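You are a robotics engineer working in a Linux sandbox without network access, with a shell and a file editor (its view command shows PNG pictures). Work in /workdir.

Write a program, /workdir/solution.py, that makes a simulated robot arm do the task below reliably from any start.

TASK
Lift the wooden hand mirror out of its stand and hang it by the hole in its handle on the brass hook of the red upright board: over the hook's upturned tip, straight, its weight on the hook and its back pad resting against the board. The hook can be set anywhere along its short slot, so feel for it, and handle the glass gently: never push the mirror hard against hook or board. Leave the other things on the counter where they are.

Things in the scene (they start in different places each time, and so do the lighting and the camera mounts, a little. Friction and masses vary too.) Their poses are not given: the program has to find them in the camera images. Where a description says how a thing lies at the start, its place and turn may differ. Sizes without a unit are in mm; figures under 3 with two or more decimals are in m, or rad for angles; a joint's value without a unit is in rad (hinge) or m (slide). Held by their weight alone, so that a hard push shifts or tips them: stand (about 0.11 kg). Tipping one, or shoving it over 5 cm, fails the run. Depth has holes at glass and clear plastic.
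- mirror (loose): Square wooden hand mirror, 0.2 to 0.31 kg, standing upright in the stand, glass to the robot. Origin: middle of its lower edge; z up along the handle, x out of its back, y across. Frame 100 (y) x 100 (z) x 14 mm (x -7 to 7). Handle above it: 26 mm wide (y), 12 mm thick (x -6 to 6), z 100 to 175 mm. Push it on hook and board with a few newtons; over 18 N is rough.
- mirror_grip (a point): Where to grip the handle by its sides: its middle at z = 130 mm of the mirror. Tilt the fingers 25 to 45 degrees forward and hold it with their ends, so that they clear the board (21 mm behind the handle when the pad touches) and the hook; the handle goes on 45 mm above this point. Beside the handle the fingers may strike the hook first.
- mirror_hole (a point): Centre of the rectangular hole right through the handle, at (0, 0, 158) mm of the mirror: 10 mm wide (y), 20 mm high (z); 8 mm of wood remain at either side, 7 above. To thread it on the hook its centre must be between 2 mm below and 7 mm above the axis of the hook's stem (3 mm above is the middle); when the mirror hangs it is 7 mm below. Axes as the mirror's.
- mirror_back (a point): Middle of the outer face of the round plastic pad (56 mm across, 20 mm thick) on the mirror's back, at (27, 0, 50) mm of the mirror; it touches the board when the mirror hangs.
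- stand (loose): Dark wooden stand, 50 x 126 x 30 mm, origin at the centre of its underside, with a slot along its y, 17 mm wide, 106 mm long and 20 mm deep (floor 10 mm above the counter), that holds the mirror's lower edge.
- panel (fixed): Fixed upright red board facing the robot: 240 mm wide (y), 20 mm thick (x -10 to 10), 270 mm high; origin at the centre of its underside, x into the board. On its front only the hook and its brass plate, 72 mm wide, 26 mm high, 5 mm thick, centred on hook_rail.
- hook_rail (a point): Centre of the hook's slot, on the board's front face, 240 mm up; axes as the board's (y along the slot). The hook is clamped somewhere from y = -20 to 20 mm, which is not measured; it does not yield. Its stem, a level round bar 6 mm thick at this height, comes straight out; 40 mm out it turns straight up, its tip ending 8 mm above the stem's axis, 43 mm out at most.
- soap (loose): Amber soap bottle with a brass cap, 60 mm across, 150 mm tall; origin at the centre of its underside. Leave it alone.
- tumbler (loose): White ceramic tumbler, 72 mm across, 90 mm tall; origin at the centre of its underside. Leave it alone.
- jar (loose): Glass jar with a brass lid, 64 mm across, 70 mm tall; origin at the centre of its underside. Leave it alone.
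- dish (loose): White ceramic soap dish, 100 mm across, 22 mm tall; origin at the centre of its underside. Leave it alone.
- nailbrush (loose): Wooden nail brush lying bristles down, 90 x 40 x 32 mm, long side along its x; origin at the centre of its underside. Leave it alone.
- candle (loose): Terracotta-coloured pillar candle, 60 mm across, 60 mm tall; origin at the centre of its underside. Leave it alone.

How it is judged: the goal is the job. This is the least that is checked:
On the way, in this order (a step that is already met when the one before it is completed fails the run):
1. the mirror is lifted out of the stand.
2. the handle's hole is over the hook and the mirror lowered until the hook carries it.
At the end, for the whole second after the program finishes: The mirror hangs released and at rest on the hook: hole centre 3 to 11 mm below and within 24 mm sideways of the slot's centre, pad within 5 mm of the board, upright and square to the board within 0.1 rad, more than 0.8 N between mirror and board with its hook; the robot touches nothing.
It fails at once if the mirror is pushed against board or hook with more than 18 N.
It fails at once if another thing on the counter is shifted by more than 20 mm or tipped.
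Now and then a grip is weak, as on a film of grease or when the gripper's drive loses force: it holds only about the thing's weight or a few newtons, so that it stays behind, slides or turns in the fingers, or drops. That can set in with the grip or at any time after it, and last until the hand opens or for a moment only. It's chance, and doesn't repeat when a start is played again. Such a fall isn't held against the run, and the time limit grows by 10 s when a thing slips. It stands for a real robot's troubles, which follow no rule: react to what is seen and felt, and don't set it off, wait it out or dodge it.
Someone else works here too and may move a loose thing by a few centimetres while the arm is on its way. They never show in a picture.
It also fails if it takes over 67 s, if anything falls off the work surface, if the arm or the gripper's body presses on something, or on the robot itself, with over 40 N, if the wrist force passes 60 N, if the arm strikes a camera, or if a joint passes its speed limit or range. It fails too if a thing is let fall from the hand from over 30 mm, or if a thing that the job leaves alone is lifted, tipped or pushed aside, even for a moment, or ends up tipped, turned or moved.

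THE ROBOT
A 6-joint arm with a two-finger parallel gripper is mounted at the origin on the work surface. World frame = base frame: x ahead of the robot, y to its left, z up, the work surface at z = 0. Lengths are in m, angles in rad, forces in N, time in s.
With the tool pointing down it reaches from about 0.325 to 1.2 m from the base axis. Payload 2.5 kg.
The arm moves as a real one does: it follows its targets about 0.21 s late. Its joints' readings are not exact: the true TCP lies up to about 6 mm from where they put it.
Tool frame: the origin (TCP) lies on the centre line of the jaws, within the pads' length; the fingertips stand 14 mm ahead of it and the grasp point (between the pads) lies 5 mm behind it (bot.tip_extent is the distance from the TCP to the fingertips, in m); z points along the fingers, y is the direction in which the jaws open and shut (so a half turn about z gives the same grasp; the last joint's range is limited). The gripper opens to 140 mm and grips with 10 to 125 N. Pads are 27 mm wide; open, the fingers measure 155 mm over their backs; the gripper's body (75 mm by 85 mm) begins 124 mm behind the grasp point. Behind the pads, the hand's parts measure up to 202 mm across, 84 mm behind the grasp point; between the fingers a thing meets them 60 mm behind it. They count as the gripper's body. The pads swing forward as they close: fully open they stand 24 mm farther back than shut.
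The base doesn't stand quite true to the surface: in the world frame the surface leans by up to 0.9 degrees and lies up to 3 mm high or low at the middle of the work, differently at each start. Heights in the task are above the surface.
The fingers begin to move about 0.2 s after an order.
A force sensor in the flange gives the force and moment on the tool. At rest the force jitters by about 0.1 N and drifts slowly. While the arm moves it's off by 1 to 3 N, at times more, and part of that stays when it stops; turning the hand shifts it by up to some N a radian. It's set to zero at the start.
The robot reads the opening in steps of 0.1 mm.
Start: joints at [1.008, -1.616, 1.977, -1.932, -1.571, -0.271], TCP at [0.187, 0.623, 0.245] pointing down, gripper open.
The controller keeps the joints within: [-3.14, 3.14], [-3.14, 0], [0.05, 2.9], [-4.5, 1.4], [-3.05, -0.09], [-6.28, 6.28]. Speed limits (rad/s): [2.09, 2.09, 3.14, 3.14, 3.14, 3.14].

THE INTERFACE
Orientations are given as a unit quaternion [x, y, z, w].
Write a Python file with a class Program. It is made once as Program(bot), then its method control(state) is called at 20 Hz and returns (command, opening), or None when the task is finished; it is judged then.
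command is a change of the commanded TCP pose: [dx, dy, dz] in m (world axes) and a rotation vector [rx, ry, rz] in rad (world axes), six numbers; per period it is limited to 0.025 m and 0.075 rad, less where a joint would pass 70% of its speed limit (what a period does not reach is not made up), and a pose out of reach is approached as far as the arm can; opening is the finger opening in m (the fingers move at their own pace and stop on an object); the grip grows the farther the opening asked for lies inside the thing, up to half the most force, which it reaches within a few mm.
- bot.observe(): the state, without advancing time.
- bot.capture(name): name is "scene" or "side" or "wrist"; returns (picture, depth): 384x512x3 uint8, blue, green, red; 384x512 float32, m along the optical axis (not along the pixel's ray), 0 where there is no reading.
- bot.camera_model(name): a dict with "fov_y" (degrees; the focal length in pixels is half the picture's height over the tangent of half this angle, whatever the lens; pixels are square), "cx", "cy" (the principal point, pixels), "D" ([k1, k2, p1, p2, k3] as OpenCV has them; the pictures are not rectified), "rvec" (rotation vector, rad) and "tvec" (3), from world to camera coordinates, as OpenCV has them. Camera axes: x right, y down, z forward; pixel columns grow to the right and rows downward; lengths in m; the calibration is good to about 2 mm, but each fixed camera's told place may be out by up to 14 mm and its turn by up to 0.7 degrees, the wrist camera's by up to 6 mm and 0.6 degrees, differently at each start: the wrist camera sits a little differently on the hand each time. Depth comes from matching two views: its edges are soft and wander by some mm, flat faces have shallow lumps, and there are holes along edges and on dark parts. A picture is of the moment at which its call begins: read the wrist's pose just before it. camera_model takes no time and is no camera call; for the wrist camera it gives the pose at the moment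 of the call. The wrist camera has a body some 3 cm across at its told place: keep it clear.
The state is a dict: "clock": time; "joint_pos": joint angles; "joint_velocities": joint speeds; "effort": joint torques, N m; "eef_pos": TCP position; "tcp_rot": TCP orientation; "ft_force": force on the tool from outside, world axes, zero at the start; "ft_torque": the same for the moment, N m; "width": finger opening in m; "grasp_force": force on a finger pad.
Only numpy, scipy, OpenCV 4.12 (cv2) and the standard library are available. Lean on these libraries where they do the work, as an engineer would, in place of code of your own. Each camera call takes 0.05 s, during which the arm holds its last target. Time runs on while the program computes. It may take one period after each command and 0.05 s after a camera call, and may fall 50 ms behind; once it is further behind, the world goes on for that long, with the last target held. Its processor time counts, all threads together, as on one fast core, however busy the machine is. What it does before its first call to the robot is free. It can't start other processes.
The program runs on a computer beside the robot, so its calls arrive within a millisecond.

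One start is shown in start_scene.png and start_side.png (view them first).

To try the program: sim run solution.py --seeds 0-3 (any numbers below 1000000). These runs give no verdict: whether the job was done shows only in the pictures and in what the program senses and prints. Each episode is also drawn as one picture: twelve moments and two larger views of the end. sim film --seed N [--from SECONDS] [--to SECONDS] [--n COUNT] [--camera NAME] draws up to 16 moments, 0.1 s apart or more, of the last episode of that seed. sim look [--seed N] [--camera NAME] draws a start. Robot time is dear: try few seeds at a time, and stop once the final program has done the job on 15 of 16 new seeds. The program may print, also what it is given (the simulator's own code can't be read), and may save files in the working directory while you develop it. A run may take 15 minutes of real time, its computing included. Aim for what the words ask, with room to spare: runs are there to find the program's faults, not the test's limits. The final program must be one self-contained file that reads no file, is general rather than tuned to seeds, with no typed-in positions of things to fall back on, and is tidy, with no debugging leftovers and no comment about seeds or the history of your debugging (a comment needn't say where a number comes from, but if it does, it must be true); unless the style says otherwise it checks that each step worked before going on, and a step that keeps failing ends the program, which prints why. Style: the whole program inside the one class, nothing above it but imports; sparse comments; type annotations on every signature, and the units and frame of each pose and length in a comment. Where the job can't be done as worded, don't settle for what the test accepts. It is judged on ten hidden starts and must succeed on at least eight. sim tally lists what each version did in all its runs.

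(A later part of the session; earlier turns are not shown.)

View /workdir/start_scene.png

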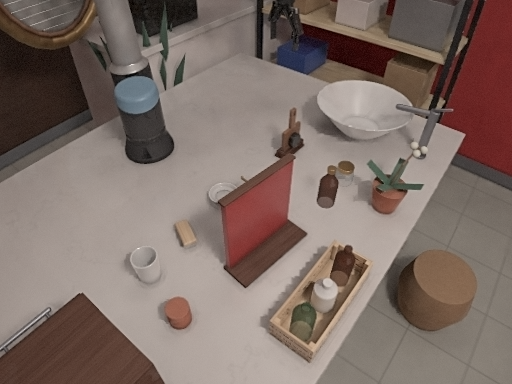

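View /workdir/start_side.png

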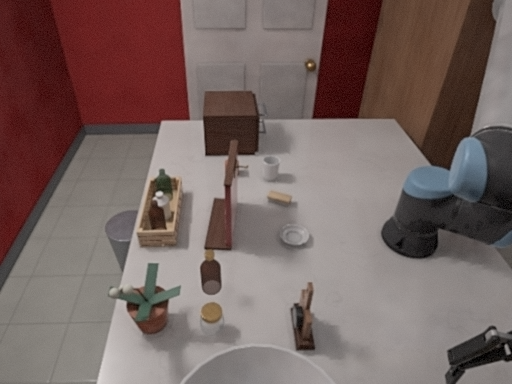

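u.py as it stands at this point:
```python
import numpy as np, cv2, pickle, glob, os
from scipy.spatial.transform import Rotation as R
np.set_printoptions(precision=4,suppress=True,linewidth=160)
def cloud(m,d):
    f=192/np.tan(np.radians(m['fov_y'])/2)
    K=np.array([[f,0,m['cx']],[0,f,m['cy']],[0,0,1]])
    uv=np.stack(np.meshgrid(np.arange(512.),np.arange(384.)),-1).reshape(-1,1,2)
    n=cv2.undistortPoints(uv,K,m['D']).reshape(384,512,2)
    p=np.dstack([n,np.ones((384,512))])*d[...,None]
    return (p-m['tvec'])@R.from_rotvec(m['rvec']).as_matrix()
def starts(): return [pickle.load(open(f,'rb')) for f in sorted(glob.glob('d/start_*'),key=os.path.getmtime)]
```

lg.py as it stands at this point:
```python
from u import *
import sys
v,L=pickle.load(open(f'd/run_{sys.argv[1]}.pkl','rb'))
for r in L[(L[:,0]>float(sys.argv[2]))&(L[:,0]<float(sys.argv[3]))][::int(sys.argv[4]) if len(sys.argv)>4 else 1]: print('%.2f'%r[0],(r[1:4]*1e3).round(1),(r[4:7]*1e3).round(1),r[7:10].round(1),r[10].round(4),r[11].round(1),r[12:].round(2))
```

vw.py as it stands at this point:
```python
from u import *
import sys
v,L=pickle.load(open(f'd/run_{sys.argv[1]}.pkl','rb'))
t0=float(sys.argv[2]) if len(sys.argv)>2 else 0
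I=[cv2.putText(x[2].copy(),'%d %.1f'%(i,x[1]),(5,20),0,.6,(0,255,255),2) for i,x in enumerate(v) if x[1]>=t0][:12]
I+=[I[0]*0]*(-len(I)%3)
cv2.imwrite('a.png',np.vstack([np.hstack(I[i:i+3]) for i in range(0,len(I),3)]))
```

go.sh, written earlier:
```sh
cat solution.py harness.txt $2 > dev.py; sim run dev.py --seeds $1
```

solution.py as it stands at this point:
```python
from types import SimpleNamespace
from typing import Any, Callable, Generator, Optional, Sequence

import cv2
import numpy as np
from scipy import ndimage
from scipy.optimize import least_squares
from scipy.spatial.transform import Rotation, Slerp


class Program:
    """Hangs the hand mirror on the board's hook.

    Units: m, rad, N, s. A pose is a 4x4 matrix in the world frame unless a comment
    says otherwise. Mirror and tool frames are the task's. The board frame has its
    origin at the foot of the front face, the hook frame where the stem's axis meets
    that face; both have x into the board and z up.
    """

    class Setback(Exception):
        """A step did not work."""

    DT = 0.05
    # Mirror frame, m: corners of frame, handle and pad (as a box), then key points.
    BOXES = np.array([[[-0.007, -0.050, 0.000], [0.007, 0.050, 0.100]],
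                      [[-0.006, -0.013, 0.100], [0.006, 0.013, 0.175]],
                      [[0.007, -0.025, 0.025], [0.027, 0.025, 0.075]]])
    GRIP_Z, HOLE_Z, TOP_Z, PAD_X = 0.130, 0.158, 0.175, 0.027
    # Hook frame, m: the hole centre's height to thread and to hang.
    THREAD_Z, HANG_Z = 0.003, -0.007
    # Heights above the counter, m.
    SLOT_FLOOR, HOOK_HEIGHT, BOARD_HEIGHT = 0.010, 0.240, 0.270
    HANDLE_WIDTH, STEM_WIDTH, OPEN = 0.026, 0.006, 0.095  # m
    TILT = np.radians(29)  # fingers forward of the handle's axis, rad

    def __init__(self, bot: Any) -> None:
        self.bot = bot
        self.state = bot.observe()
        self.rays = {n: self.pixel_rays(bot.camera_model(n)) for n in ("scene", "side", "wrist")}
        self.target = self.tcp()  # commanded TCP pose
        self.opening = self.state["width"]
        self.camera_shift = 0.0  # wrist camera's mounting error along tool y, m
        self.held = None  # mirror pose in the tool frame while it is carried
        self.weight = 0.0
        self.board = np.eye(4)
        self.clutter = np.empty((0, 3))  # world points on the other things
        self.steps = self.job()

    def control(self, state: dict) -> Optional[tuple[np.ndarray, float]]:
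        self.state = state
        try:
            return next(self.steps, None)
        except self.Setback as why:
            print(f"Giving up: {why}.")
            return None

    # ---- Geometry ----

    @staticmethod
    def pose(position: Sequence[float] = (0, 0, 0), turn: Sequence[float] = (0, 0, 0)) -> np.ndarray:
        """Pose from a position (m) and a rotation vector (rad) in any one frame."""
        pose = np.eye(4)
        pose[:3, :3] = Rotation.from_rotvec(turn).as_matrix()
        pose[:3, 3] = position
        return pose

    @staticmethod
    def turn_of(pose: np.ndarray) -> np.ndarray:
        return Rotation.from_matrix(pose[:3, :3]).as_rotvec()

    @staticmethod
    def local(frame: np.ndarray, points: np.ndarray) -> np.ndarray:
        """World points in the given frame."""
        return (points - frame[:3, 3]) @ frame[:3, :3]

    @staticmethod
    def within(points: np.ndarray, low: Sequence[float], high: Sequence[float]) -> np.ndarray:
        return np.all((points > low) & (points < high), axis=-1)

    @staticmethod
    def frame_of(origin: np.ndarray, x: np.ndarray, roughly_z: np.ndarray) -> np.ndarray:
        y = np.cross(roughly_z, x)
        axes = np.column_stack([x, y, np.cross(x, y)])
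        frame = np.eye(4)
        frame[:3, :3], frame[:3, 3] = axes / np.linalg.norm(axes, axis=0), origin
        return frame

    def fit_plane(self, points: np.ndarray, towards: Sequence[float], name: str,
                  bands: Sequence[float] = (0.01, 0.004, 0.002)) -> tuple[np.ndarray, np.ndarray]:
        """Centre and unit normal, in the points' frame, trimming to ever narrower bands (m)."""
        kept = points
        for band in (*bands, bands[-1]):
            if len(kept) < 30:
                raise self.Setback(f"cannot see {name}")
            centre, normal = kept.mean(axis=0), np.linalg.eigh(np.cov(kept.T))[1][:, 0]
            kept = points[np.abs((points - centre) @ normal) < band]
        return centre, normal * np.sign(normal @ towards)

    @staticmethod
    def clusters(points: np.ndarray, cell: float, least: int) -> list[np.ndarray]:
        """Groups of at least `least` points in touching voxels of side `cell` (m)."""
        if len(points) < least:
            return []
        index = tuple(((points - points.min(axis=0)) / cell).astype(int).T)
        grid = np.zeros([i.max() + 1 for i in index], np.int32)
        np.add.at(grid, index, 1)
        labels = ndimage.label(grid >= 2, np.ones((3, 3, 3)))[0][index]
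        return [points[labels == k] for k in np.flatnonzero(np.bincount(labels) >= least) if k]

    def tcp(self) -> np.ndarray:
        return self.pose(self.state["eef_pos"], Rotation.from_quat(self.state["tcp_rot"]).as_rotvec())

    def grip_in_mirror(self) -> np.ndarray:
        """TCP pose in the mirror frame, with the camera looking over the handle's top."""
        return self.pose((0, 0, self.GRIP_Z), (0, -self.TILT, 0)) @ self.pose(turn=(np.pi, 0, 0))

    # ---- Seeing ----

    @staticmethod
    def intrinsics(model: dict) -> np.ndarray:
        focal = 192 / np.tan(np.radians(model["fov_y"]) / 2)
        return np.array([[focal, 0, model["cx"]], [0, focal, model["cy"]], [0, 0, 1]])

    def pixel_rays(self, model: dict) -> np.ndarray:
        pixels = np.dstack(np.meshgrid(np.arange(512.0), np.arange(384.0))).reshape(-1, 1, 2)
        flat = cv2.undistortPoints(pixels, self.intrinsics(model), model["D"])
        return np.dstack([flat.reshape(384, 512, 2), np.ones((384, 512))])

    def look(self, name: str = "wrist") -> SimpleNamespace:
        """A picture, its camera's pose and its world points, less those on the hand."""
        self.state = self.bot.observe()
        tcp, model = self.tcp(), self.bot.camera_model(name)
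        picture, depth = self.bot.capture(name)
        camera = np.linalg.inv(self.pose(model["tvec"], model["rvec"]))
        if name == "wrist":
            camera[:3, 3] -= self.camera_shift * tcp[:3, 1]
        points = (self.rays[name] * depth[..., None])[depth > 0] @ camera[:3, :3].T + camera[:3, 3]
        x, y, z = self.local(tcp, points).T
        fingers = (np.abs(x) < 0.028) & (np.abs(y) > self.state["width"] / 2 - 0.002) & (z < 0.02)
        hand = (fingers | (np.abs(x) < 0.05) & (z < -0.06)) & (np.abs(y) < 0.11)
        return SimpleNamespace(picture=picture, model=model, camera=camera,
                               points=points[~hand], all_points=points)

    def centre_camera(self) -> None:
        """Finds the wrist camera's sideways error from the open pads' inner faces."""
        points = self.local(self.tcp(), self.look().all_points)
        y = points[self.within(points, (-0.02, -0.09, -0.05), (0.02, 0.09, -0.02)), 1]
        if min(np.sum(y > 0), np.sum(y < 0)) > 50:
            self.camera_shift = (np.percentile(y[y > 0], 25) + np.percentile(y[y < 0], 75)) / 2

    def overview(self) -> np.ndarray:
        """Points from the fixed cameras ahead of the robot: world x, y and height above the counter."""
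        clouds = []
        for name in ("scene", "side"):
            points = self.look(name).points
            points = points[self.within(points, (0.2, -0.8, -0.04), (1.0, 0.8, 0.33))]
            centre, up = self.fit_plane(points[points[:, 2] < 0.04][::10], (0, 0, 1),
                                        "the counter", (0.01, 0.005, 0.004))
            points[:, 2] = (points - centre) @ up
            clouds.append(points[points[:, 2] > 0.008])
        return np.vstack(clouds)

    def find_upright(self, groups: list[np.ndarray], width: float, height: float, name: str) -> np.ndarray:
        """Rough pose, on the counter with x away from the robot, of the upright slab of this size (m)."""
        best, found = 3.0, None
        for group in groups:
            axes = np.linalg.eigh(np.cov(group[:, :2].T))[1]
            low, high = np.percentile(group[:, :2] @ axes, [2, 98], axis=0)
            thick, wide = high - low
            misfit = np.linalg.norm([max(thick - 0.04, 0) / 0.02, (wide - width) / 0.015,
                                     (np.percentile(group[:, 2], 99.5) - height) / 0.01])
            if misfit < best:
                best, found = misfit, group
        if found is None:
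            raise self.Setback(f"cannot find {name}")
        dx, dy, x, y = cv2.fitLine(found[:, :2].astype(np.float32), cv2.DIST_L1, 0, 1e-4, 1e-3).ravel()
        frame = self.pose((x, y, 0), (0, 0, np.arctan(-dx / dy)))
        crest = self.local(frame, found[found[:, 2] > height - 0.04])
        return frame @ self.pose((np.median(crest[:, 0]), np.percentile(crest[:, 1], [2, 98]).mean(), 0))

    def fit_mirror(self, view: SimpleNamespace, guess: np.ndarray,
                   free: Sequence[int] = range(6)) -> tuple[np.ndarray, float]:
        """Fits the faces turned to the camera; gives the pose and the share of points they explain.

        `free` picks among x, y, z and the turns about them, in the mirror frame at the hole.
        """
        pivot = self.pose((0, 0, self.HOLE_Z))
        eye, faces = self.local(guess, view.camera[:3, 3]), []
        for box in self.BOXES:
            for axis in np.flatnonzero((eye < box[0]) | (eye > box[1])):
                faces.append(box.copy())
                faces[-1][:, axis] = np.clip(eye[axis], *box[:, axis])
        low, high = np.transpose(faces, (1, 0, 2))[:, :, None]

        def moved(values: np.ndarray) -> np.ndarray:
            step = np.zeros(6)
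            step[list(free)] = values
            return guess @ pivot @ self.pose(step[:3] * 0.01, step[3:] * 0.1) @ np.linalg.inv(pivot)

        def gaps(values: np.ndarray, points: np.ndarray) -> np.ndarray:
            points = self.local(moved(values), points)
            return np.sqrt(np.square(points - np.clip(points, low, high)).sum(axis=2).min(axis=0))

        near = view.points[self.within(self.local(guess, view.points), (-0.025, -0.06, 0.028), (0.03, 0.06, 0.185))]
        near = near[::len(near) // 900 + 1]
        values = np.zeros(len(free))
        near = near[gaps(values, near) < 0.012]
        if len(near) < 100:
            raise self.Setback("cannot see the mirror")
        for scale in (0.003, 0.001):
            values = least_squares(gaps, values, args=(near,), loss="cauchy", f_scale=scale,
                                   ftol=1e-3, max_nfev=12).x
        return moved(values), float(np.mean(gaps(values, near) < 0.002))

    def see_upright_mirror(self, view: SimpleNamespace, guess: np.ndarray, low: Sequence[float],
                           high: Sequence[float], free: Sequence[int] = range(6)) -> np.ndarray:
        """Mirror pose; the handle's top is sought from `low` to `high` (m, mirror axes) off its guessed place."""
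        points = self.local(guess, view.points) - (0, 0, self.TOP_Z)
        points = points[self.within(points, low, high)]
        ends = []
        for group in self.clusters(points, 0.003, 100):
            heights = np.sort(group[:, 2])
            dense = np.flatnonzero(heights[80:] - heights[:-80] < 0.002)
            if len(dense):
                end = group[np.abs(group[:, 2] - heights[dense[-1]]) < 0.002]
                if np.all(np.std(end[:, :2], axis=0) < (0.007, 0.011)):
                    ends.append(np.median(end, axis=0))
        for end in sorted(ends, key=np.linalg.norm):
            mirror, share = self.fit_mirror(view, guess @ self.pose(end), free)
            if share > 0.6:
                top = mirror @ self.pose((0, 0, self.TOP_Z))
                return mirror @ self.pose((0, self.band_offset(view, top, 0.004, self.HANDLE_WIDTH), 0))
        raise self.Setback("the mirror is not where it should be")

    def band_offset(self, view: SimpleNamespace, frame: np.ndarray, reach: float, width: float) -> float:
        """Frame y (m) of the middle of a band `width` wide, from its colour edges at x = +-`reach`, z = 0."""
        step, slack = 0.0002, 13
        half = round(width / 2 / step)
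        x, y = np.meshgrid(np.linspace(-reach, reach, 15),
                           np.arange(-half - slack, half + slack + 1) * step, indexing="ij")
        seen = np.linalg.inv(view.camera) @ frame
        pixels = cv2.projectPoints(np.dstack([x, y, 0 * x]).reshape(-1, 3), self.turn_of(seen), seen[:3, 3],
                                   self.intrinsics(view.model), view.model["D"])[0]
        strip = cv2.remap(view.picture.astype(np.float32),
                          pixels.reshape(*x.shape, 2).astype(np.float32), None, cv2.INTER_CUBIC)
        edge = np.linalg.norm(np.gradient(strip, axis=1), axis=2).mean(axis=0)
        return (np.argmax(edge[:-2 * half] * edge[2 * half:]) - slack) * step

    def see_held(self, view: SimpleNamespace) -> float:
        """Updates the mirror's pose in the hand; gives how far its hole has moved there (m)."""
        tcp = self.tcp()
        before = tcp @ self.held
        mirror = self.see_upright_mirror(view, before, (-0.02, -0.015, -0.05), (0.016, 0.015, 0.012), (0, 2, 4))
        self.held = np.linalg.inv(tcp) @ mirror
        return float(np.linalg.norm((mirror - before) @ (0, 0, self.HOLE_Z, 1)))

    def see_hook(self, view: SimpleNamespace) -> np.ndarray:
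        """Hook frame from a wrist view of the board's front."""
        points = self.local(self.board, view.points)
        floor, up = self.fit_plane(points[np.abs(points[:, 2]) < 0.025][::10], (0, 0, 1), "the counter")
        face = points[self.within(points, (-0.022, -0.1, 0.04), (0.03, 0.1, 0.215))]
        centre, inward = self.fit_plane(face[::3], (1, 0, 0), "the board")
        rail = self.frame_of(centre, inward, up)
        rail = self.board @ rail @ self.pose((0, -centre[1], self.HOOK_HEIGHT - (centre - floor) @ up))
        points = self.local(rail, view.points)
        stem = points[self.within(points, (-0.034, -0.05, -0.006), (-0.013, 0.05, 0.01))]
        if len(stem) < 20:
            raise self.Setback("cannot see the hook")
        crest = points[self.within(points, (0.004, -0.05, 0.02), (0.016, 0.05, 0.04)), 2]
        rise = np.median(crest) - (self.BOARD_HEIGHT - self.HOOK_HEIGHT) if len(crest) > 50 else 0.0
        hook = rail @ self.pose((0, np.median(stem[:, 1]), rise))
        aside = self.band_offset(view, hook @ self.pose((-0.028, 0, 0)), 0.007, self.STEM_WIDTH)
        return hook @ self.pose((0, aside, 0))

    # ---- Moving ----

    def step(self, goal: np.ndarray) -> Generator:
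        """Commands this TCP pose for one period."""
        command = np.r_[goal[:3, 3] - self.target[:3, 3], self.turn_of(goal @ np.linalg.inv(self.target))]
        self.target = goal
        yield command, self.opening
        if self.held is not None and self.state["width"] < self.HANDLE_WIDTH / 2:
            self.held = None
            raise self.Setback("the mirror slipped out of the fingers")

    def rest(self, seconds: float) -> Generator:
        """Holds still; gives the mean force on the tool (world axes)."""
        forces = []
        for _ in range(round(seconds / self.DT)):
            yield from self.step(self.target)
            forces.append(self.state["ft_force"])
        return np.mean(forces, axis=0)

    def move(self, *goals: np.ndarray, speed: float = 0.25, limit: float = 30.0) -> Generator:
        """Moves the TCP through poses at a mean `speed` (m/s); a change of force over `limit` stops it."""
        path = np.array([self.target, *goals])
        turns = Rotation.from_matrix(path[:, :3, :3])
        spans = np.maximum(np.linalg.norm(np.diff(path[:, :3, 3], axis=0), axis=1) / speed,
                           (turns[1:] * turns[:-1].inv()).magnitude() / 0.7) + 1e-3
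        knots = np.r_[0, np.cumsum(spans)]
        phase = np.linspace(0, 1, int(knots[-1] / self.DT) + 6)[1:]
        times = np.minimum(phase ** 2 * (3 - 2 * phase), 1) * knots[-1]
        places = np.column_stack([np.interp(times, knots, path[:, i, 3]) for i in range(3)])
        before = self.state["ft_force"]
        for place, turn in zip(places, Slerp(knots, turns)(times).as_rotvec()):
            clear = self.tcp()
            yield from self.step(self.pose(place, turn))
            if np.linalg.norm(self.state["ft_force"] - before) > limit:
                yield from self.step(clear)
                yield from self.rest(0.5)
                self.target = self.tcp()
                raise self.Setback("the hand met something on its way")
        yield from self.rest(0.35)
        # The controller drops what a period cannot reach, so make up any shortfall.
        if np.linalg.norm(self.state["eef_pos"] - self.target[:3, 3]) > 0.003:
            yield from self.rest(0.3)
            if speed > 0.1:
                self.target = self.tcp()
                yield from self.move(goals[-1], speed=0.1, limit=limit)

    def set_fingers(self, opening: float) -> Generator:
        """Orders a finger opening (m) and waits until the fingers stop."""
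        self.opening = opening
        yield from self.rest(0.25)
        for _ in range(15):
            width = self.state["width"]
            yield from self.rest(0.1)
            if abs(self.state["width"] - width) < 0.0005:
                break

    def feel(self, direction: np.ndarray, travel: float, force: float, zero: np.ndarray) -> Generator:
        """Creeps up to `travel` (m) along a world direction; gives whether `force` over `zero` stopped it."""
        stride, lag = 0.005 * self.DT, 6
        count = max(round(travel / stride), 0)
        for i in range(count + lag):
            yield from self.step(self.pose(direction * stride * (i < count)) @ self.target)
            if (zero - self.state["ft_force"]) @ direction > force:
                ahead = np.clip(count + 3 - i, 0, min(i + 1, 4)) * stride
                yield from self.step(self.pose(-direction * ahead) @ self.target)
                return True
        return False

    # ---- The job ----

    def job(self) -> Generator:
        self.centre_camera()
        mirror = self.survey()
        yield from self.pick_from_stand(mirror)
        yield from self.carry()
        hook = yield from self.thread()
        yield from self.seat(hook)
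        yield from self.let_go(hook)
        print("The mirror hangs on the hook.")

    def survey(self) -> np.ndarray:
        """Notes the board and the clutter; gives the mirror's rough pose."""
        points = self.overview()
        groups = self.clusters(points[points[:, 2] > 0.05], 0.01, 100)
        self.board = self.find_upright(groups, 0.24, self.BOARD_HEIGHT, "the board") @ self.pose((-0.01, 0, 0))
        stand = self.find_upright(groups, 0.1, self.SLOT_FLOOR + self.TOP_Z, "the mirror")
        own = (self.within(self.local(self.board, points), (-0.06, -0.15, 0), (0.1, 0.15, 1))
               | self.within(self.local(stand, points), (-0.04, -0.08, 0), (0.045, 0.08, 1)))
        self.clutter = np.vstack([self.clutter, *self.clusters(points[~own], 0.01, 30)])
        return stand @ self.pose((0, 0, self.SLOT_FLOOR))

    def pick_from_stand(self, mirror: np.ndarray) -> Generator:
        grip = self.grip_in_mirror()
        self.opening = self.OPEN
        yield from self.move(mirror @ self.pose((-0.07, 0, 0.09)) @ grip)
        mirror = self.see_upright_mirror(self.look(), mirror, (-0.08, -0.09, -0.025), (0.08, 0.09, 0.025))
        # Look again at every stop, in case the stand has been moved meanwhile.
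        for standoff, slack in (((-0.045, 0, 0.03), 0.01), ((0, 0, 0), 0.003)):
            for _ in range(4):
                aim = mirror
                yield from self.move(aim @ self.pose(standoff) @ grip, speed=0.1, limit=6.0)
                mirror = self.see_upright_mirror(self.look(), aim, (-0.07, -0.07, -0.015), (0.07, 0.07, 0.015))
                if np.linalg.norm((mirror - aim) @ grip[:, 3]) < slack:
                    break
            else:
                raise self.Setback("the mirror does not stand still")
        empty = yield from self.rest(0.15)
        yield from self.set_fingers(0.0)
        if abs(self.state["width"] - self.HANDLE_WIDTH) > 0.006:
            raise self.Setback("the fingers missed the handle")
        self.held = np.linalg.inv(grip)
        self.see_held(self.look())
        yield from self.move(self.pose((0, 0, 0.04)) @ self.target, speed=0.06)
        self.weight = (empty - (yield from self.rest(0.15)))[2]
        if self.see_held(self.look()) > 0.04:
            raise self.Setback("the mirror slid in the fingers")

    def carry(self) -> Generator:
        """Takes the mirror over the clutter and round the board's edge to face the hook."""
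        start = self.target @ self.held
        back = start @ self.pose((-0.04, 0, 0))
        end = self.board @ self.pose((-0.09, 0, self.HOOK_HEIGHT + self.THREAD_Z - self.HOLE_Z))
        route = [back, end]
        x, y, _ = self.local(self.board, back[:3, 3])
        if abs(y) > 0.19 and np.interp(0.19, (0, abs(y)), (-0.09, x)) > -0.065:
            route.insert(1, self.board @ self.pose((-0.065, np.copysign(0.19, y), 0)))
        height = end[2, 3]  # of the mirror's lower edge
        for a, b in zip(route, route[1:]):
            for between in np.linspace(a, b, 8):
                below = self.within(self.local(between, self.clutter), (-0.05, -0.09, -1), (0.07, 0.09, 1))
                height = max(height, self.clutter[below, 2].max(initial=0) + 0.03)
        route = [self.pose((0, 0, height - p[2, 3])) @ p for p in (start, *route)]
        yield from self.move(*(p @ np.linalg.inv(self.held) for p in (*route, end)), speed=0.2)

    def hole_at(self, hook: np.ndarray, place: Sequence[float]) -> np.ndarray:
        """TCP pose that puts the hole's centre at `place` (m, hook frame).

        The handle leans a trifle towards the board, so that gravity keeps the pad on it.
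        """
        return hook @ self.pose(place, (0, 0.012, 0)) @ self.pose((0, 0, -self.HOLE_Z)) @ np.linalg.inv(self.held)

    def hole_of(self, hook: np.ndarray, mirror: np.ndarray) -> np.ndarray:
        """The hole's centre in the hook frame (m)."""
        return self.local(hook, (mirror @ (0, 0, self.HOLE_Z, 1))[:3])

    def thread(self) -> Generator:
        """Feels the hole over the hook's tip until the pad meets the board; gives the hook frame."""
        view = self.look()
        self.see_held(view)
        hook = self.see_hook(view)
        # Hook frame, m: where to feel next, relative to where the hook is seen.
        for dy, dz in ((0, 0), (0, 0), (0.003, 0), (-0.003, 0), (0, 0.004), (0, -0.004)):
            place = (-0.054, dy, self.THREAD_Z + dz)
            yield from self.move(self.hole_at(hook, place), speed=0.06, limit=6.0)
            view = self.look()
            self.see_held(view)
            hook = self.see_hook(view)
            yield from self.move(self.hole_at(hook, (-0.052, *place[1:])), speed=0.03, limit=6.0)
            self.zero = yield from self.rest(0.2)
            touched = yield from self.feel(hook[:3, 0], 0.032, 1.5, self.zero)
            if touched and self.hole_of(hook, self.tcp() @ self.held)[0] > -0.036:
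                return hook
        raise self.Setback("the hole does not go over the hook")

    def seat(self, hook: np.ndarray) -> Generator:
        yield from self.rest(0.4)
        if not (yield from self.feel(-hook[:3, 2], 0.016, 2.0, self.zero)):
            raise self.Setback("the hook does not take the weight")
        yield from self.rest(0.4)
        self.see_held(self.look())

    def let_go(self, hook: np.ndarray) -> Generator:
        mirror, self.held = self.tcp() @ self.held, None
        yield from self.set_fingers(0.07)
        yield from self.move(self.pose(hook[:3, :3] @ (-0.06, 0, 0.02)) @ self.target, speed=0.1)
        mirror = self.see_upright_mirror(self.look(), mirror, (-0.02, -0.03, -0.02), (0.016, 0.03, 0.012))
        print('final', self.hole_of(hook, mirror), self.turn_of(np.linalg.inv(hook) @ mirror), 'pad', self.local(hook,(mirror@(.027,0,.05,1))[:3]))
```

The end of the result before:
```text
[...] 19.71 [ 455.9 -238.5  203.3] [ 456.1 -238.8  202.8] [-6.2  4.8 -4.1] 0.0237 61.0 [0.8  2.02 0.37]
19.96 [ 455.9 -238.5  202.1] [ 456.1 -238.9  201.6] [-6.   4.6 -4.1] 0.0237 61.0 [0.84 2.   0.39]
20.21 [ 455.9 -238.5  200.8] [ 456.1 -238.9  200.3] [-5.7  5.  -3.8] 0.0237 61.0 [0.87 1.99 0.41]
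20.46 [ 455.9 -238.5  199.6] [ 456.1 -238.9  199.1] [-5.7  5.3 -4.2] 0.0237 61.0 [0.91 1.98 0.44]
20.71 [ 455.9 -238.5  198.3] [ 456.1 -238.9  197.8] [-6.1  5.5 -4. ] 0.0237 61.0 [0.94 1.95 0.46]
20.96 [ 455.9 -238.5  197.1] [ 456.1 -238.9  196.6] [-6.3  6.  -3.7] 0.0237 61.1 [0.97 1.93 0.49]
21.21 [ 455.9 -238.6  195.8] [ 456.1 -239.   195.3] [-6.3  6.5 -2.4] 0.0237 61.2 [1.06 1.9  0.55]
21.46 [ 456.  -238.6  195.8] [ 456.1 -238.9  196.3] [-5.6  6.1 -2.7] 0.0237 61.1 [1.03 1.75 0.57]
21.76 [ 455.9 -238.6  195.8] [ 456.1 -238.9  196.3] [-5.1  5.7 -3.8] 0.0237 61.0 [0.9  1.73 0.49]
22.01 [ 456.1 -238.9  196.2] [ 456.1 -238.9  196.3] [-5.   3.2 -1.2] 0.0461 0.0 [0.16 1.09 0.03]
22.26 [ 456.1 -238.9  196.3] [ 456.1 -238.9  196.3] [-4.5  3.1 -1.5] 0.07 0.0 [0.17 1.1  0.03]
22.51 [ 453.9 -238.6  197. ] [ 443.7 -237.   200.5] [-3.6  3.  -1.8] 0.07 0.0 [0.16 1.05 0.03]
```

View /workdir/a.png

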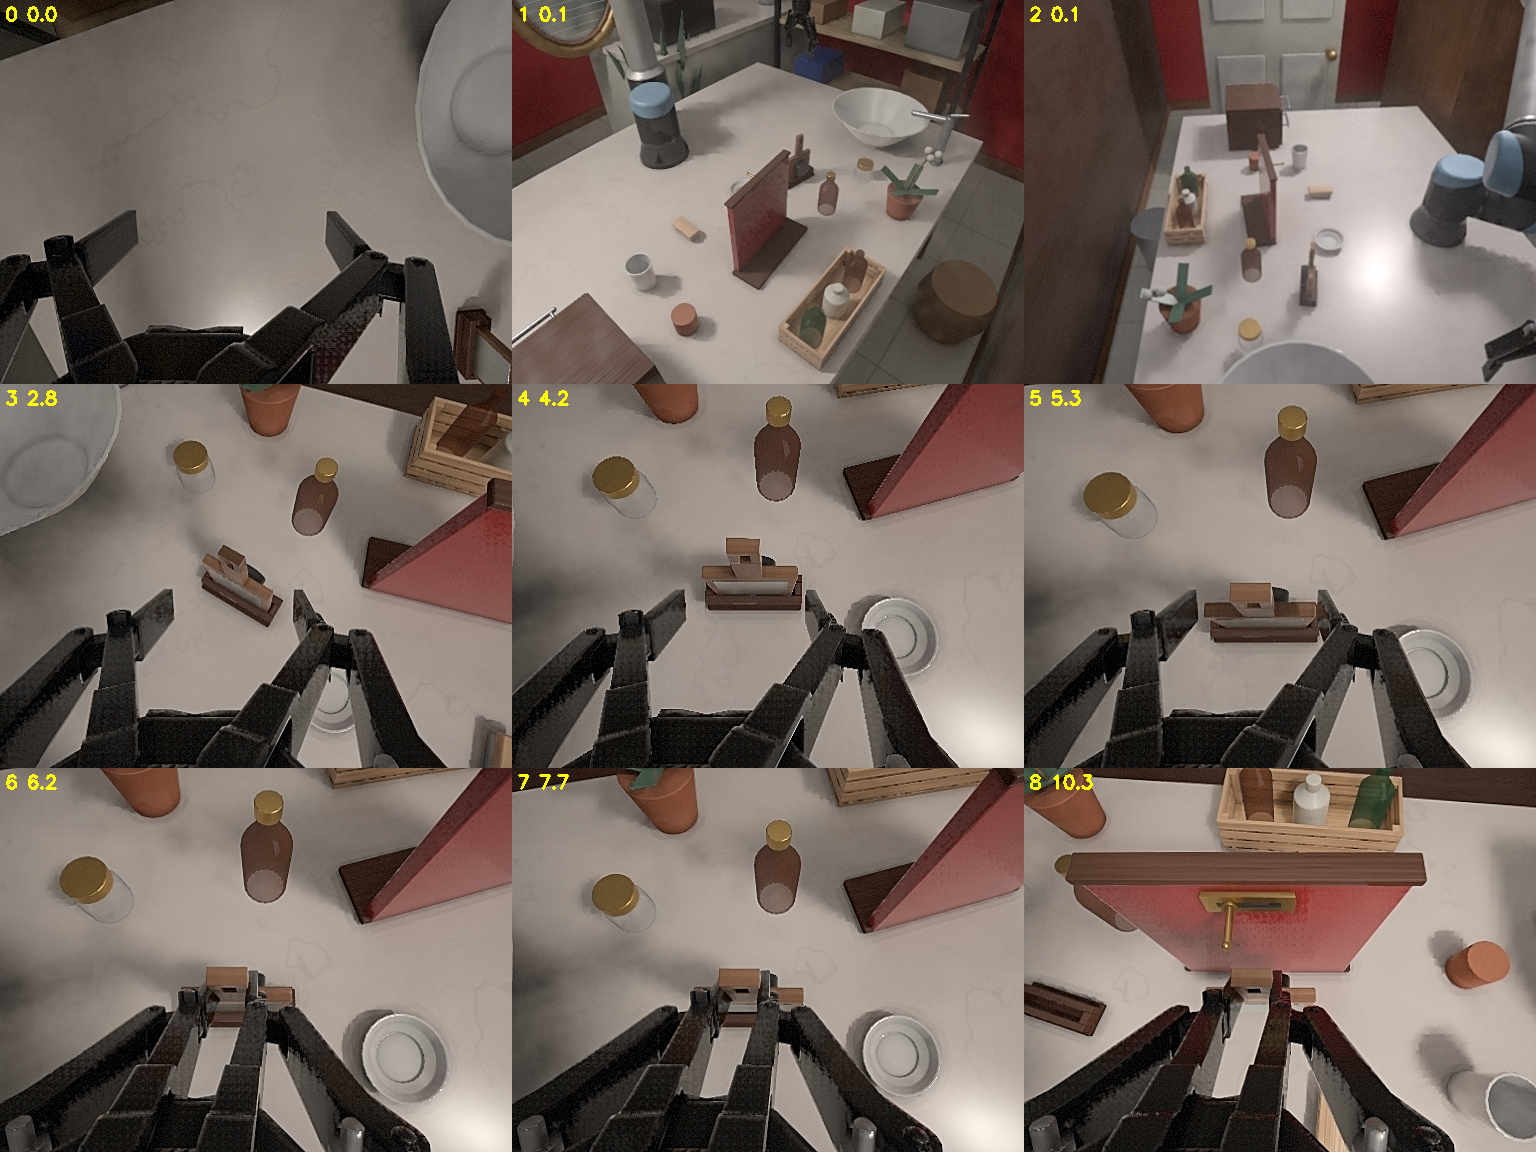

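```bash
cd /workdir; python3 - <<'E'
s=open('solution.py').read()
a=s.index('    def overview(');b=s.index('    def fit_mirror(')
s=s[:a]+'''    def overview(self, name: str) -> np.ndarray:
        """A fixed camera's points on things ahead of the robot: world x, y and height above the counter."""
        points = self.look(name).points
        points = points[self.within(points, (0.2, -0.8, -0.04), (1.0, 0.8, 0.33))]
        centre, up = self.fit_plane(points[points[:, 2] < 0.04][::10], (0, 0, 1),
                                    "the counter", (0.01, 0.005, 0.004))
        points[:, 2] = (points - centre) @ up
        return points[points[:, 2] > 0.008]

    def find_upright(self, groups: list[np.ndarray], width: float, height: float, name: str) -> np.ndarray:
        """Rough pose, on the counter with x away from the robot, of the upright slab of this size (m)."""
        sightings = []
        for group in groups:
            top = np.percentile(group[:, 2], 99)
            dx, dy = cv2.fitLine(group[:, :2].astype(np.float32), cv2.DIST_HUBER, 0.003, 1e-4, 1e-3)[:2, 0]
            yaw = np.arctan2(-dx * np.sign(dy), abs(dy))
            frame = self.pose(turn=(0, 0, yaw))
            points = self.local(frame, group)
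            thick, wide, _ = np.ptp(np.percentile(points, [2, 98], axis=0), axis=0)
            misfit = np.linalg.norm([max(thick - 0.04, 0) / 0.015, (wide - width) / 0.02, (top - height) / 0.015])
            crest = np.percentile(points[points[:, 2] > top - 0.008], [5, 95], axis=0).mean(axis=0)
            sightings.append((misfit, *(frame[:2, :2] @ crest[:2]), yaw))
        sightings = np.array(sorted(s for s in sightings if s[0] < 3))
        if not len(sightings):
            raise self.Setback(f"cannot find {name}")
        same = sightings[np.linalg.norm(sightings[:, 1:3] - sightings[0, 1:3], axis=1) < 0.05]
        _, x, y, yaw = same.mean(axis=0)
        return self.pose((x, y, 0), (0, 0, yaw))

'''+s[b:]
s=s.replace('''        points = self.overview()
        groups = self.clusters(points[points[:, 2] > 0.05], 0.01, 100)
''','''        clouds = [self.overview(name) for name in ("scene", "side")]
        groups = [group for cloud in clouds for group in self.clusters(cloud[cloud[:, 2] > 0.05], 0.012, 80)]
        points = np.vstack(clouds)
''')
s=s.replace('''        face = points[self.within(points, (-0.022, -0.1, 0.04), (0.03, 0.1, 0.215))]
''','''        face = points[self.within(points, (-0.04, -0.1, 0.04), (0.04, 0.1, 0.215))]
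''')
open('solution.py','w').write(s)
E
cat > off.py <<'E'
from u import *
from types import SimpleNamespace as NS
src=open('solution.py').read().replace("        sightings = np.array(sorted","        print('   ',name,np.array(sorted(sightings))[:3].round(3).tolist())\n        sightings = np.array(sorted")
exec(src)
def V(x): return NS(picture=x[2],points=x[3].astype(float),camera=x[4],model=x[5])
if __name__=='__main__':
  for f in sorted(glob.glob('d/run_*')):
    v,L=pickle.load(open(f,'rb'));p=Program.__new__(Program);p.clutter=np.empty((0,3))
    p.look=lambda n:V([x for x in v if x[0]==n][0])
    m=p.survey();t=p.see_upright_mirror(V(v[3]),m,(-0.08, -0.09, -0.025), (0.08, 0.09, 0.025));e=np.linalg.inv(m)@t
    o=f'{f} mirror {e[:2,3]} {p.turn_of(e)[2]:.2f}'
    if len(v)>8:
        for x in v[8:10]:
            e=np.linalg.inv(p.board)@p.see_hook(V(x));o+=f' hook {e[:3,3]} {p.turn_of(e)[2]:.3f}'
    print(o)
E
python3 off.py
cat > inj_drop0.txt <<'E'
    def inject(s,r,st):
        t=8.3+(int(s.tag)%97)/97*4.5
        if t<st['clock']<t+.5: return r[0],0.0259
        return r
    def job(s):
        try: yield from super().job()
        except s.Setback as e: s.P(e)
        s.held=None;s.opening=.14;p=s.tcp()[:3,3]
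        yield from s.rest(.5)
        yield from s.move(s.pose((p[0]-.06,p[1],.3),(0,-.22,0))@s.pose(turn=(np.pi,0,0)))
        s.look()
E
sh go.sh 20-25 inj_drop0.txt | grep -e seed -e tag -e slip -e GF -e Giv -e where; python3 - <<'E'
from u import *
I=[pickle.load(open(f,'rb'))[0][-1][2] for f in sorted(glob.glob('d/run_*'),key=os.path.getmtime)[-6:]]
cv2.imwrite('a.png',np.vstack([np.hstack(I[:3]),np.hstack(I[3:])]))
E
```

View /workdir/a.png

```text
    the board [[0.67, 0.494, -0.243, -0.14], [4.646, 0.523, -0.194, -0.143], [8.764, 0.583, -0.623, -1.041]]
    the mirror [[0.524, 0.663, 0.212, 0.261], [1.733, 0.632, 0.218, 0.252], [3.848, 0.67, 0.383, 0.0]]
d/run_3933794.pkl mirror [-0.0006 -0.0084] -0.05 hook [-0.0016 -0.0012  0.2308] -0.007 hook [-0.0015 -0.0011  0.231 ] -0.007
    the board [[0.55, 0.603, -0.115, 0.076], [0.94, 0.579, -0.097, 0.103], [7.479, 0.857, 0.606, 1.414]]
    the mirror [[1.212, 0.504, 0.204, -0.168], [1.583, 0.857, 0.606, 1.414], [1.629, 0.48, 0.181, -0.093]]
d/run_4033697.pkl mirror [-0.0083  0.0052] -0.07 hook [-0.0094  0.0155  0.2373] -0.010
    the board [[0.58, 0.609, -0.103, -0.079], [0.678, 0.605, -0.088, -0.047], [6.859, 0.837, 0.614, 1.459]]
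    the mirror [[0.582, 0.463, 0.245, 0.195], [1.724, 0.46, 0.26, 0.328], [2.166, 0.837, 0.614, 1.459]]
d/run_4088364.pkl mirror [ 0.0021 -0.0131] -0.06 hook [-0.0013 -0.0255  0.24  ] -0.012 hook [-0.0012 -0.0253  0.2397] -0.011
    the board [[0.706, 0.673, -0.077, -0.121], [1.957, 0.68, -0.053, -0.157], [8.305, 0.585, -0.611, -1.004]]
    the mirror [[0.19, 0.484, 0.155, 0.163], [1.134, 0.479, 0.17, 0.185], [1.8, 0.437, -0.67, 0.085]]
d/run_4098639.pkl mirror [ 0.0011 -0.0061] 0.01 hook [0.0024 0.0005 0.2371] 0.018 hook [0.0027 0.0002 0.2373] 0.018
    the board [[0.733, 0.518, -0.099, 0.031], [1.181, 0.516, -0.068, 0.025], [7.039, 0.838, 0.618, 1.447]]
    the mirror [[0.911, 0.498, 0.267, 0.038], [0.954, 0.505, 0.275, 0.205], [2.128, 0.838, 0.618, 1.447]]
d/run_4205574.pkl mirror [-0.0019 -0.0049] 0.01
    the board [[0.588, 0.678, -0.093, -0.1], [0.867, 0.676, -0.057, -0.081], [6.78, 0.841, 0.619, 1.433]]
    the mirror [[1.159, 0.607, 0.292, 0.299], [2.265, 0.841, 0.619, 1.433], [2.336, 0.601, 0.289, -0.009]]
d/run_4222819.pkl mirror [-0.0023 -0.014 ] 0.06 hook [-0.0051 -0.0185  0.2447] -0.006 hook [-0.0051 -0.0196  0.2447] -0.005
    the board [[3.346, 0.577, -0.232, -0.116], [3.722, 0.555, -0.262, -0.142], [9.62, 0.589, -0.617, -1.012]]
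seed 20: ran (24.69 s, 0.09 s of it while the program computed)
    tag 4646448
    6.14 GF 61.171504281956004 0.023968
    10.99 GF 3.6097171157598495 0.025872
    11.44 GF 61.07755635356966 0.023968
seed 21: ran (25.52 s, 0.17 s of it while the program computed)
    tag 4525316
    6.58 GF 60.838709290792394 0.024304
    11.93 GF 3.913235238287598 0.025872
    12.43 GF 60.930889541397015 0.024304
seed 22: ran (26.7 s, 0.15 s of it while the program computed)
    tag 4116373
    6.65 GF 61.1402303149589 0.02408
    12.35 GF 3.806923187803477 0.025872
    12.85 GF 61.098502396198455 0.02408
seed 23: ran (26.56 s, 0.21 s of it while the program computed)
    tag 3879475
    6.46 GF 60.872035270174365 0.023632
    11.21 GF 3.893254855647683 0.025872
    11.71 GF 61.010771357689464 0.023632
seed 24: ran (26.57 s, 0.17 s of it while the program computed)
    tag 4328720
    6.42 GF 60.941777582538634 0.02464
    12.97 GF 4.529451462440193 0.025872
    13.47 GF 60.879343534543295 0.02464
seed 25: ran (25.07 s, 0.12 s of it while the program computed)
    tag 3957170
    6.37 GF 60.942713205989136 0.023856
    11.12 GF 4.644678672775626 0.025872
    11.62 GF 60.92702132452814 0.023856
seed 20 drawn, picture: /workdir/pics/film_31_20.png
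seed 21 drawn, picture: /workdir/pics/film_31_21.png
seed 22 drawn, picture: /workdir/pics/film_31_22.png
seed 23 drawn, picture: /workdir/pics/film_31_23.png
seed 24 drawn, picture: /workdir/pics/film_31_24.png
seed 25 drawn, picture: /workdir/pics/film_31_25.png
Traceback (most recent call last):
  File "/workdir/off.py", line 10, in <module>
    m=p.survey();t=p.see_upright_mirror(V(v[3]),m,(-0.08, -0.09, -0.025), (0.08, 0.09, 0.025));e=np.linalg.inv(m)@t
  File "<string>", line 360, in survey
  File "<string>", line 176, in find_upright
Program.Setback: cannot find the board
```

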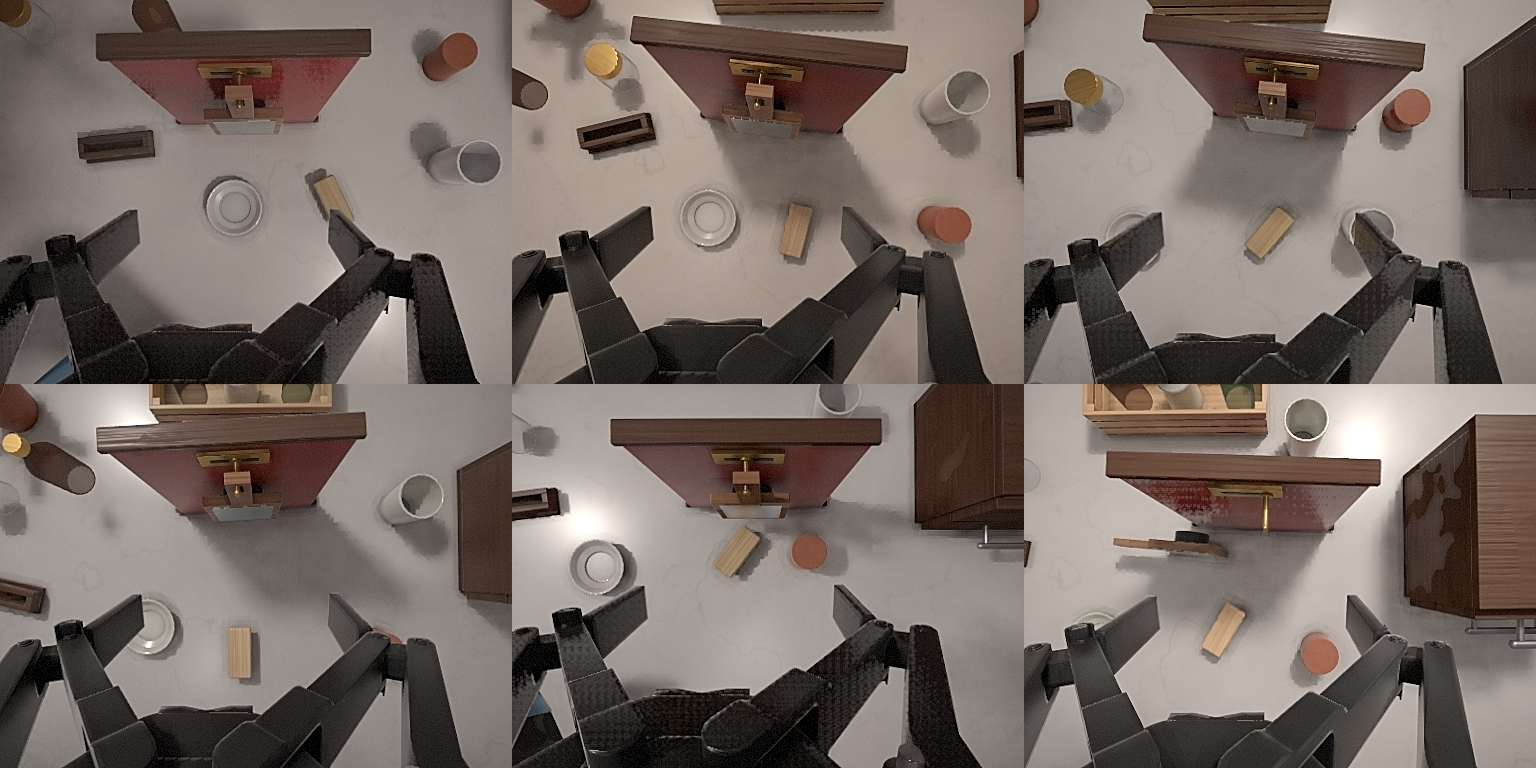

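```bash
cd /workdir; python3 lg.py 3957170 10.9 23 4; python3 vw.py 3957170 7
```

View /workdir/a.png

```text
10.92 [ 531.7 -279.2  215.7] [ 531.6 -285.1  215.9] [-0.1  0.3 -1.5] 0.0239 60.9 [-0.09  1.55 -0.08]
11.12 [ 531.5 -284.1  215.7] [ 531.6 -285.1  215.9] [-0.2  1.2 -2.2] 0.0259 4.6 [-0.03  1.53 -0.04]
11.37 [ 531.5 -284.9  215.6] [ 532.8 -286.   215.9] [-0.1  1.5 -1.8] 0.026 3.5 [-0.01  1.57 -0.03]
11.57 [ 533.6 -286.5  215.6] [ 540.6 -291.4  216. ] [-0.3  0.7 -1.6] 0.026 3.5 [ 0.04  1.6  -0.01]
11.77 [ 541.  -291.7  215.8] [ 551.5 -299.   216.1] [-0.3  1.5 -1.6] 0.0239 61.0 [ 0.02  1.56 -0.02]
11.97 [ 551.1 -298.8  216. ] [ 560.6 -305.3  216.3] [ 0.1  1.5 -1.5] 0.0239 61.0 [ 0.01  1.47 -0.03]
12.17 [ 559.5 -304.5  216. ] [ 563.2 -307.1  216.3] [ 0.2  1.5 -1.8] 0.0239 61.0 [-0.02  1.42 -0.04]
12.37 [ 562.5 -306.6  216. ] [ 563.2 -307.1  216.3] [ 0.   0.8 -2.1] 0.0239 61.0 [ 0.01  1.44 -0.02]
12.62 [ 563.  -306.9  216. ] [ 563.6 -307.   216.3] [-0.3  0.9 -2.2] 0.0239 61.0 [ 0.02  1.46 -0.02]
12.82 [ 563.7 -306.9  216.1] [ 564.8 -306.8  216.4] [ 0.1  0.9 -1.7] 0.0239 61.0 [ 0.02  1.47 -0.02]
13.02 [ 564.5 -306.7  216.1] [ 564.8 -306.8  216.4] [-0.1  0.8 -2.2] 0.0239 61.0 [ 0.03  1.47 -0.02]
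13.22 [ 564.7 -306.7  216.1] [ 564.8 -306.8  216.4] [-0.   0.8 -2.3] 0.0239 61.0 [ 0.03  1.48 -0.02]
13.42 [ 564.7 -306.7  216.1] [ 565.1 -306.8  216.3] [-0.1  0.8 -2.2] 0.0239 61.0 [ 0.03  1.49 -0.02]
13.62 [ 565.1 -306.7  216.1] [ 566.1 -306.8  216.3] [-0.2  0.8 -2.1] 0.0239 61.0 [ 0.04  1.48 -0.03]
13.82 [ 566.  -306.7  216.1] [ 567.1 -306.9  216.3] [-0.3  1.1 -2.2] 0.0239 61.0 [ 0.03  1.48 -0.03]
14.02 [ 567.  -306.7  216.1] [ 568.1 -306.9  216.3] [-0.7  0.9 -2.3] 0.0239 61.0 [ 0.02  1.48 -0.03]
14.22 [ 567.9 -306.8  216. ] [ 569.1 -306.9  216.3] [-0.3  1.2 -2.2] 0.0239 61.0 [ 0.02  1.47 -0.03]
14.42 [ 568.9 -306.8  216. ] [ 570.1 -307.   216.3] [-0.7  1.1 -2. ] 0.0239 61.0 [ 0.01  1.47 -0.03]
14.62 [ 569.9 -306.8  216. ] [ 571.1 -307.   216.3] [-0.5  1.2 -2. ] 0.0239 61.0 [ 0.02  1.47 -0.03]
14.82 [ 570.9 -306.9  216. ] [ 572.1 -307.   216.3] [-1.5  0.4 -2.4] 0.0239 61.1 [-0.26  1.76 -0.21]
15.02 [ 571.8 -307.1  216. ] [ 571.1 -307.   216.3] [-1.1 -1.5 -2.2] 0.0239 61.2 [-0.75  1.81 -0.52]
15.22 [ 570.  -306.9  216.1] [ 564.6 -306.8  216.4] [ 0.   1.1 -2. ] 0.0239 61.2 [ 0.04  1.46 -0.01]
15.42 [ 565.  -306.7  216.1] [ 562.8 -306.7  216.4] [ 0.1  0.5 -1.8] 0.0239 61.2 [ 0.03  1.53 -0.02]
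15.62 [ 563.1 -306.6  216.1] [ 562.8 -306.7  216.4] [ 0.1  0.7 -2. ] 0.0239 61.2 [ 0.03  1.51 -0.02]
15.87 [ 562.8 -306.6  216.1] [ 563.8 -306.8  216.4] [ 0.2  1.  -1.9] 0.0239 61.2 [ 0.03  1.5  -0.01]
16.07 [ 563.8 -306.7  216.1] [ 564.7 -306.9  216.4] [ 0.   1.3 -2. ] 0.0239 61.2 [ 0.02  1.49 -0.03]
16.27 [ 564.5 -306.8  216.1] [ 564.7 -306.9  216.4] [ 0.2  1.1 -2.1] 0.0239 61.2 [ 0.02  1.49 -0.03]
16.47 [ 564.6 -306.8  216.1] [ 564.7 -306.9  216.4] [ 0.2  1.3 -2.2] 0.0239 61.2 [ 0.03  1.49 -0.03]
16.67 [ 564.6 -306.8  216.1] [ 565.2 -307.   216.4] [-0.1  1.2 -2.2] 0.0239 61.2 [ 0.03  1.5  -0.02]
16.87 [ 565.2 -306.8  216.1] [ 566.2 -307.   216.4] [ 0.   1.2 -2.2] 0.0239 61.2 [ 0.04  1.5  -0.02]
17.07 [ 566.1 -306.9  216.1] [ 567.2 -307.   216.4] [ 0.   1.2 -2.2] 0.0239 61.2 [ 0.02  1.49 -0.02]
17.27 [ 567.1 -306.9  216.1] [ 568.2 -307.1  216.4] [-0.1  0.9 -2.4] 0.0239 61.2 [ 0.02  1.49 -0.02]
17.47 [ 568.1 -306.9  216.1] [ 569.2 -307.1  216.4] [-0.2  1.4 -2.3] 0.0239 61.2 [ 0.03  1.5  -0.02]
17.67 [ 569.1 -307.   216.1] [ 570.2 -307.1  216.3] [-0.2  1.3 -2. ] 0.0239 61.2 [ 0.03  1.5  -0.03]
17.87 [ 570.1 -307.   216.1] [ 571.2 -307.2  216.3] [-0.3  1.  -1.8] 0.0239 61.2 [ 0.02  1.5  -0.02]
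18.07 [ 571.1 -307.   216.1] [ 572.2 -307.2  216.3] [-0.5  0.3 -1.7] 0.0239 61.2 [-0.15  1.65 -0.14]
18.27 [ 572.  -307.2  216.1] [ 573.2 -307.2  216.3] [-1.2 -1.  -1.9] 0.0239 61.2 [-0.59  1.81 -0.41]
18.47 [ 573.1 -307.3  216.1] [ 574.2 -307.3  216.3] [-1.4 -1.7 -2.1] 0.0239 61.2 [-0.72  1.75 -0.5 ]
18.67 [ 574.1 -307.4  216.1] [ 574.  -307.2  216.3] [-1.4 -2.3 -2.1] 0.0239 61.2 [-0.77  1.76 -0.53]
18.87 [ 573.4 -307.3  216.3] [ 568.4 -305.6  216.4] [ 1.8 -4.  -2.6] 0.0239 61.2 [-1.34  1.16 -0.85]
19.07 [ 568.  -305.4  216.1] [ 562.8 -303.9  216.4] [ 0.1  0.7 -1.6] 0.0239 61.3 [ 0.04  1.52 -0.01]
19.27 [ 563.7 -304.1  216.1] [ 562.8 -303.9  216.4] [-0.1  0.7 -1.7] 0.0239 61.3 [ 0.03  1.54 -0.02]
19.52 [ 562.8 -303.8  216.1] [ 563.  -303.9  216.4] [ 0.2  0.7 -1.9] 0.0239 61.3 [ 0.03  1.51 -0.01]
19.72 [ 563.2 -303.8  216.1] [ 564.9 -304.   216.4] [ 0.2  1.  -1.9] 0.0239 61.3 [ 0.03  1.52 -0.01]
19.92 [ 564.5 -303.9  216.1] [ 565.1 -304.   216.4] [ 0.3  1.4 -2. ] 0.0239 61.3 [ 0.01  1.45 -0.03]
20.12 [ 564.9 -303.9  216.1] [ 565.1 -304.   216.4] [ 0.1  0.9 -2.3] 0.0239 61.3 [ 0.03  1.47 -0.01]
20.32 [ 564.9 -303.9  216.1] [ 565.1 -304.   216.4] [ 0.2  1.  -2.4] 0.0239 61.3 [ 0.03  1.48 -0.02]
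20.52 [ 565.1 -303.9  216.1] [ 566.1 -304.   216.4] [ 0.1  1.2 -2. ] 0.0239 61.3 [ 0.03  1.48 -0.02]
20.72 [ 566.  -303.9  216.1] [ 567.1 -304.1  216.4] [ 0.2  0.9 -1.9] 0.0239 61.3 [ 0.03  1.47 -0.02]
20.92 [ 566.9 -303.9  216.1] [ 568.1 -304.1  216.4] [-0.3  0.6 -2. ] 0.0239 61.3 [ 0.03  1.47 -0.02]
21.12 [ 567.9 -304.   216.1] [ 569.1 -304.1  216.4] [-0.4  0.9 -1.8] 0.0239 61.3 [ 0.02  1.47 -0.02]
21.32 [ 568.9 -304.   216.1] [ 570.1 -304.2  216.3] [-0.3  0.7 -2.1] 0.0239 61.3 [ 0.03  1.47 -0.02]
21.52 [ 569.6 -304.1  215.9] [ 569.2 -304.5  216.4] [-8.3  1.2  0.1] 0.0239 62.0 [ 0.1   3.46 -0.06]
21.72 [ 568.3 -305.   216.1] [ 569.3 -304.2  215.9] [ 0.3  1.2 -1.9] 0.0239 61.3 [ 0.06  1.44 -0.01]
21.92 [ 568.5 -304.7  215.8] [ 569.3 -304.2  215.9] [ 0.1  0.9 -2. ] 0.0239 61.3 [ 0.04  1.47 -0.01]
22.12 [ 569.1 -304.2  215.6] [ 569.3 -304.2  215.9] [-0.3  0.8 -2.2] 0.0239 61.3 [ 0.03  1.51 -0.02]
22.32 [ 569.2 -304.1  215.6] [ 569.1 -304.1  215.6] [-0.8  0.6 -2. ] 0.0239 61.4 [ 0.01  1.62 -0.04]
22.52 [ 569.3 -304.2  215.8] [ 569.1 -304.1  215.6] [-0.1  1.1  0.1] 0.0461 0.0 [ 0.03  1.11 -0.01]
22.72 [ 569.3 -304.2  215.9] [ 569.1 -304.1  215.6] [-0.1  0.7  0.3] 0.0962 0.0 [ 0.03  1.12 -0.02]
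22.92 [ 567.6 -304.1  217.7] [ 555.6 -304.1  234.7] [ 0.4  0.4 -1.4] 0.1398 0.0 [ 0.03  1.15 -0.01]
```

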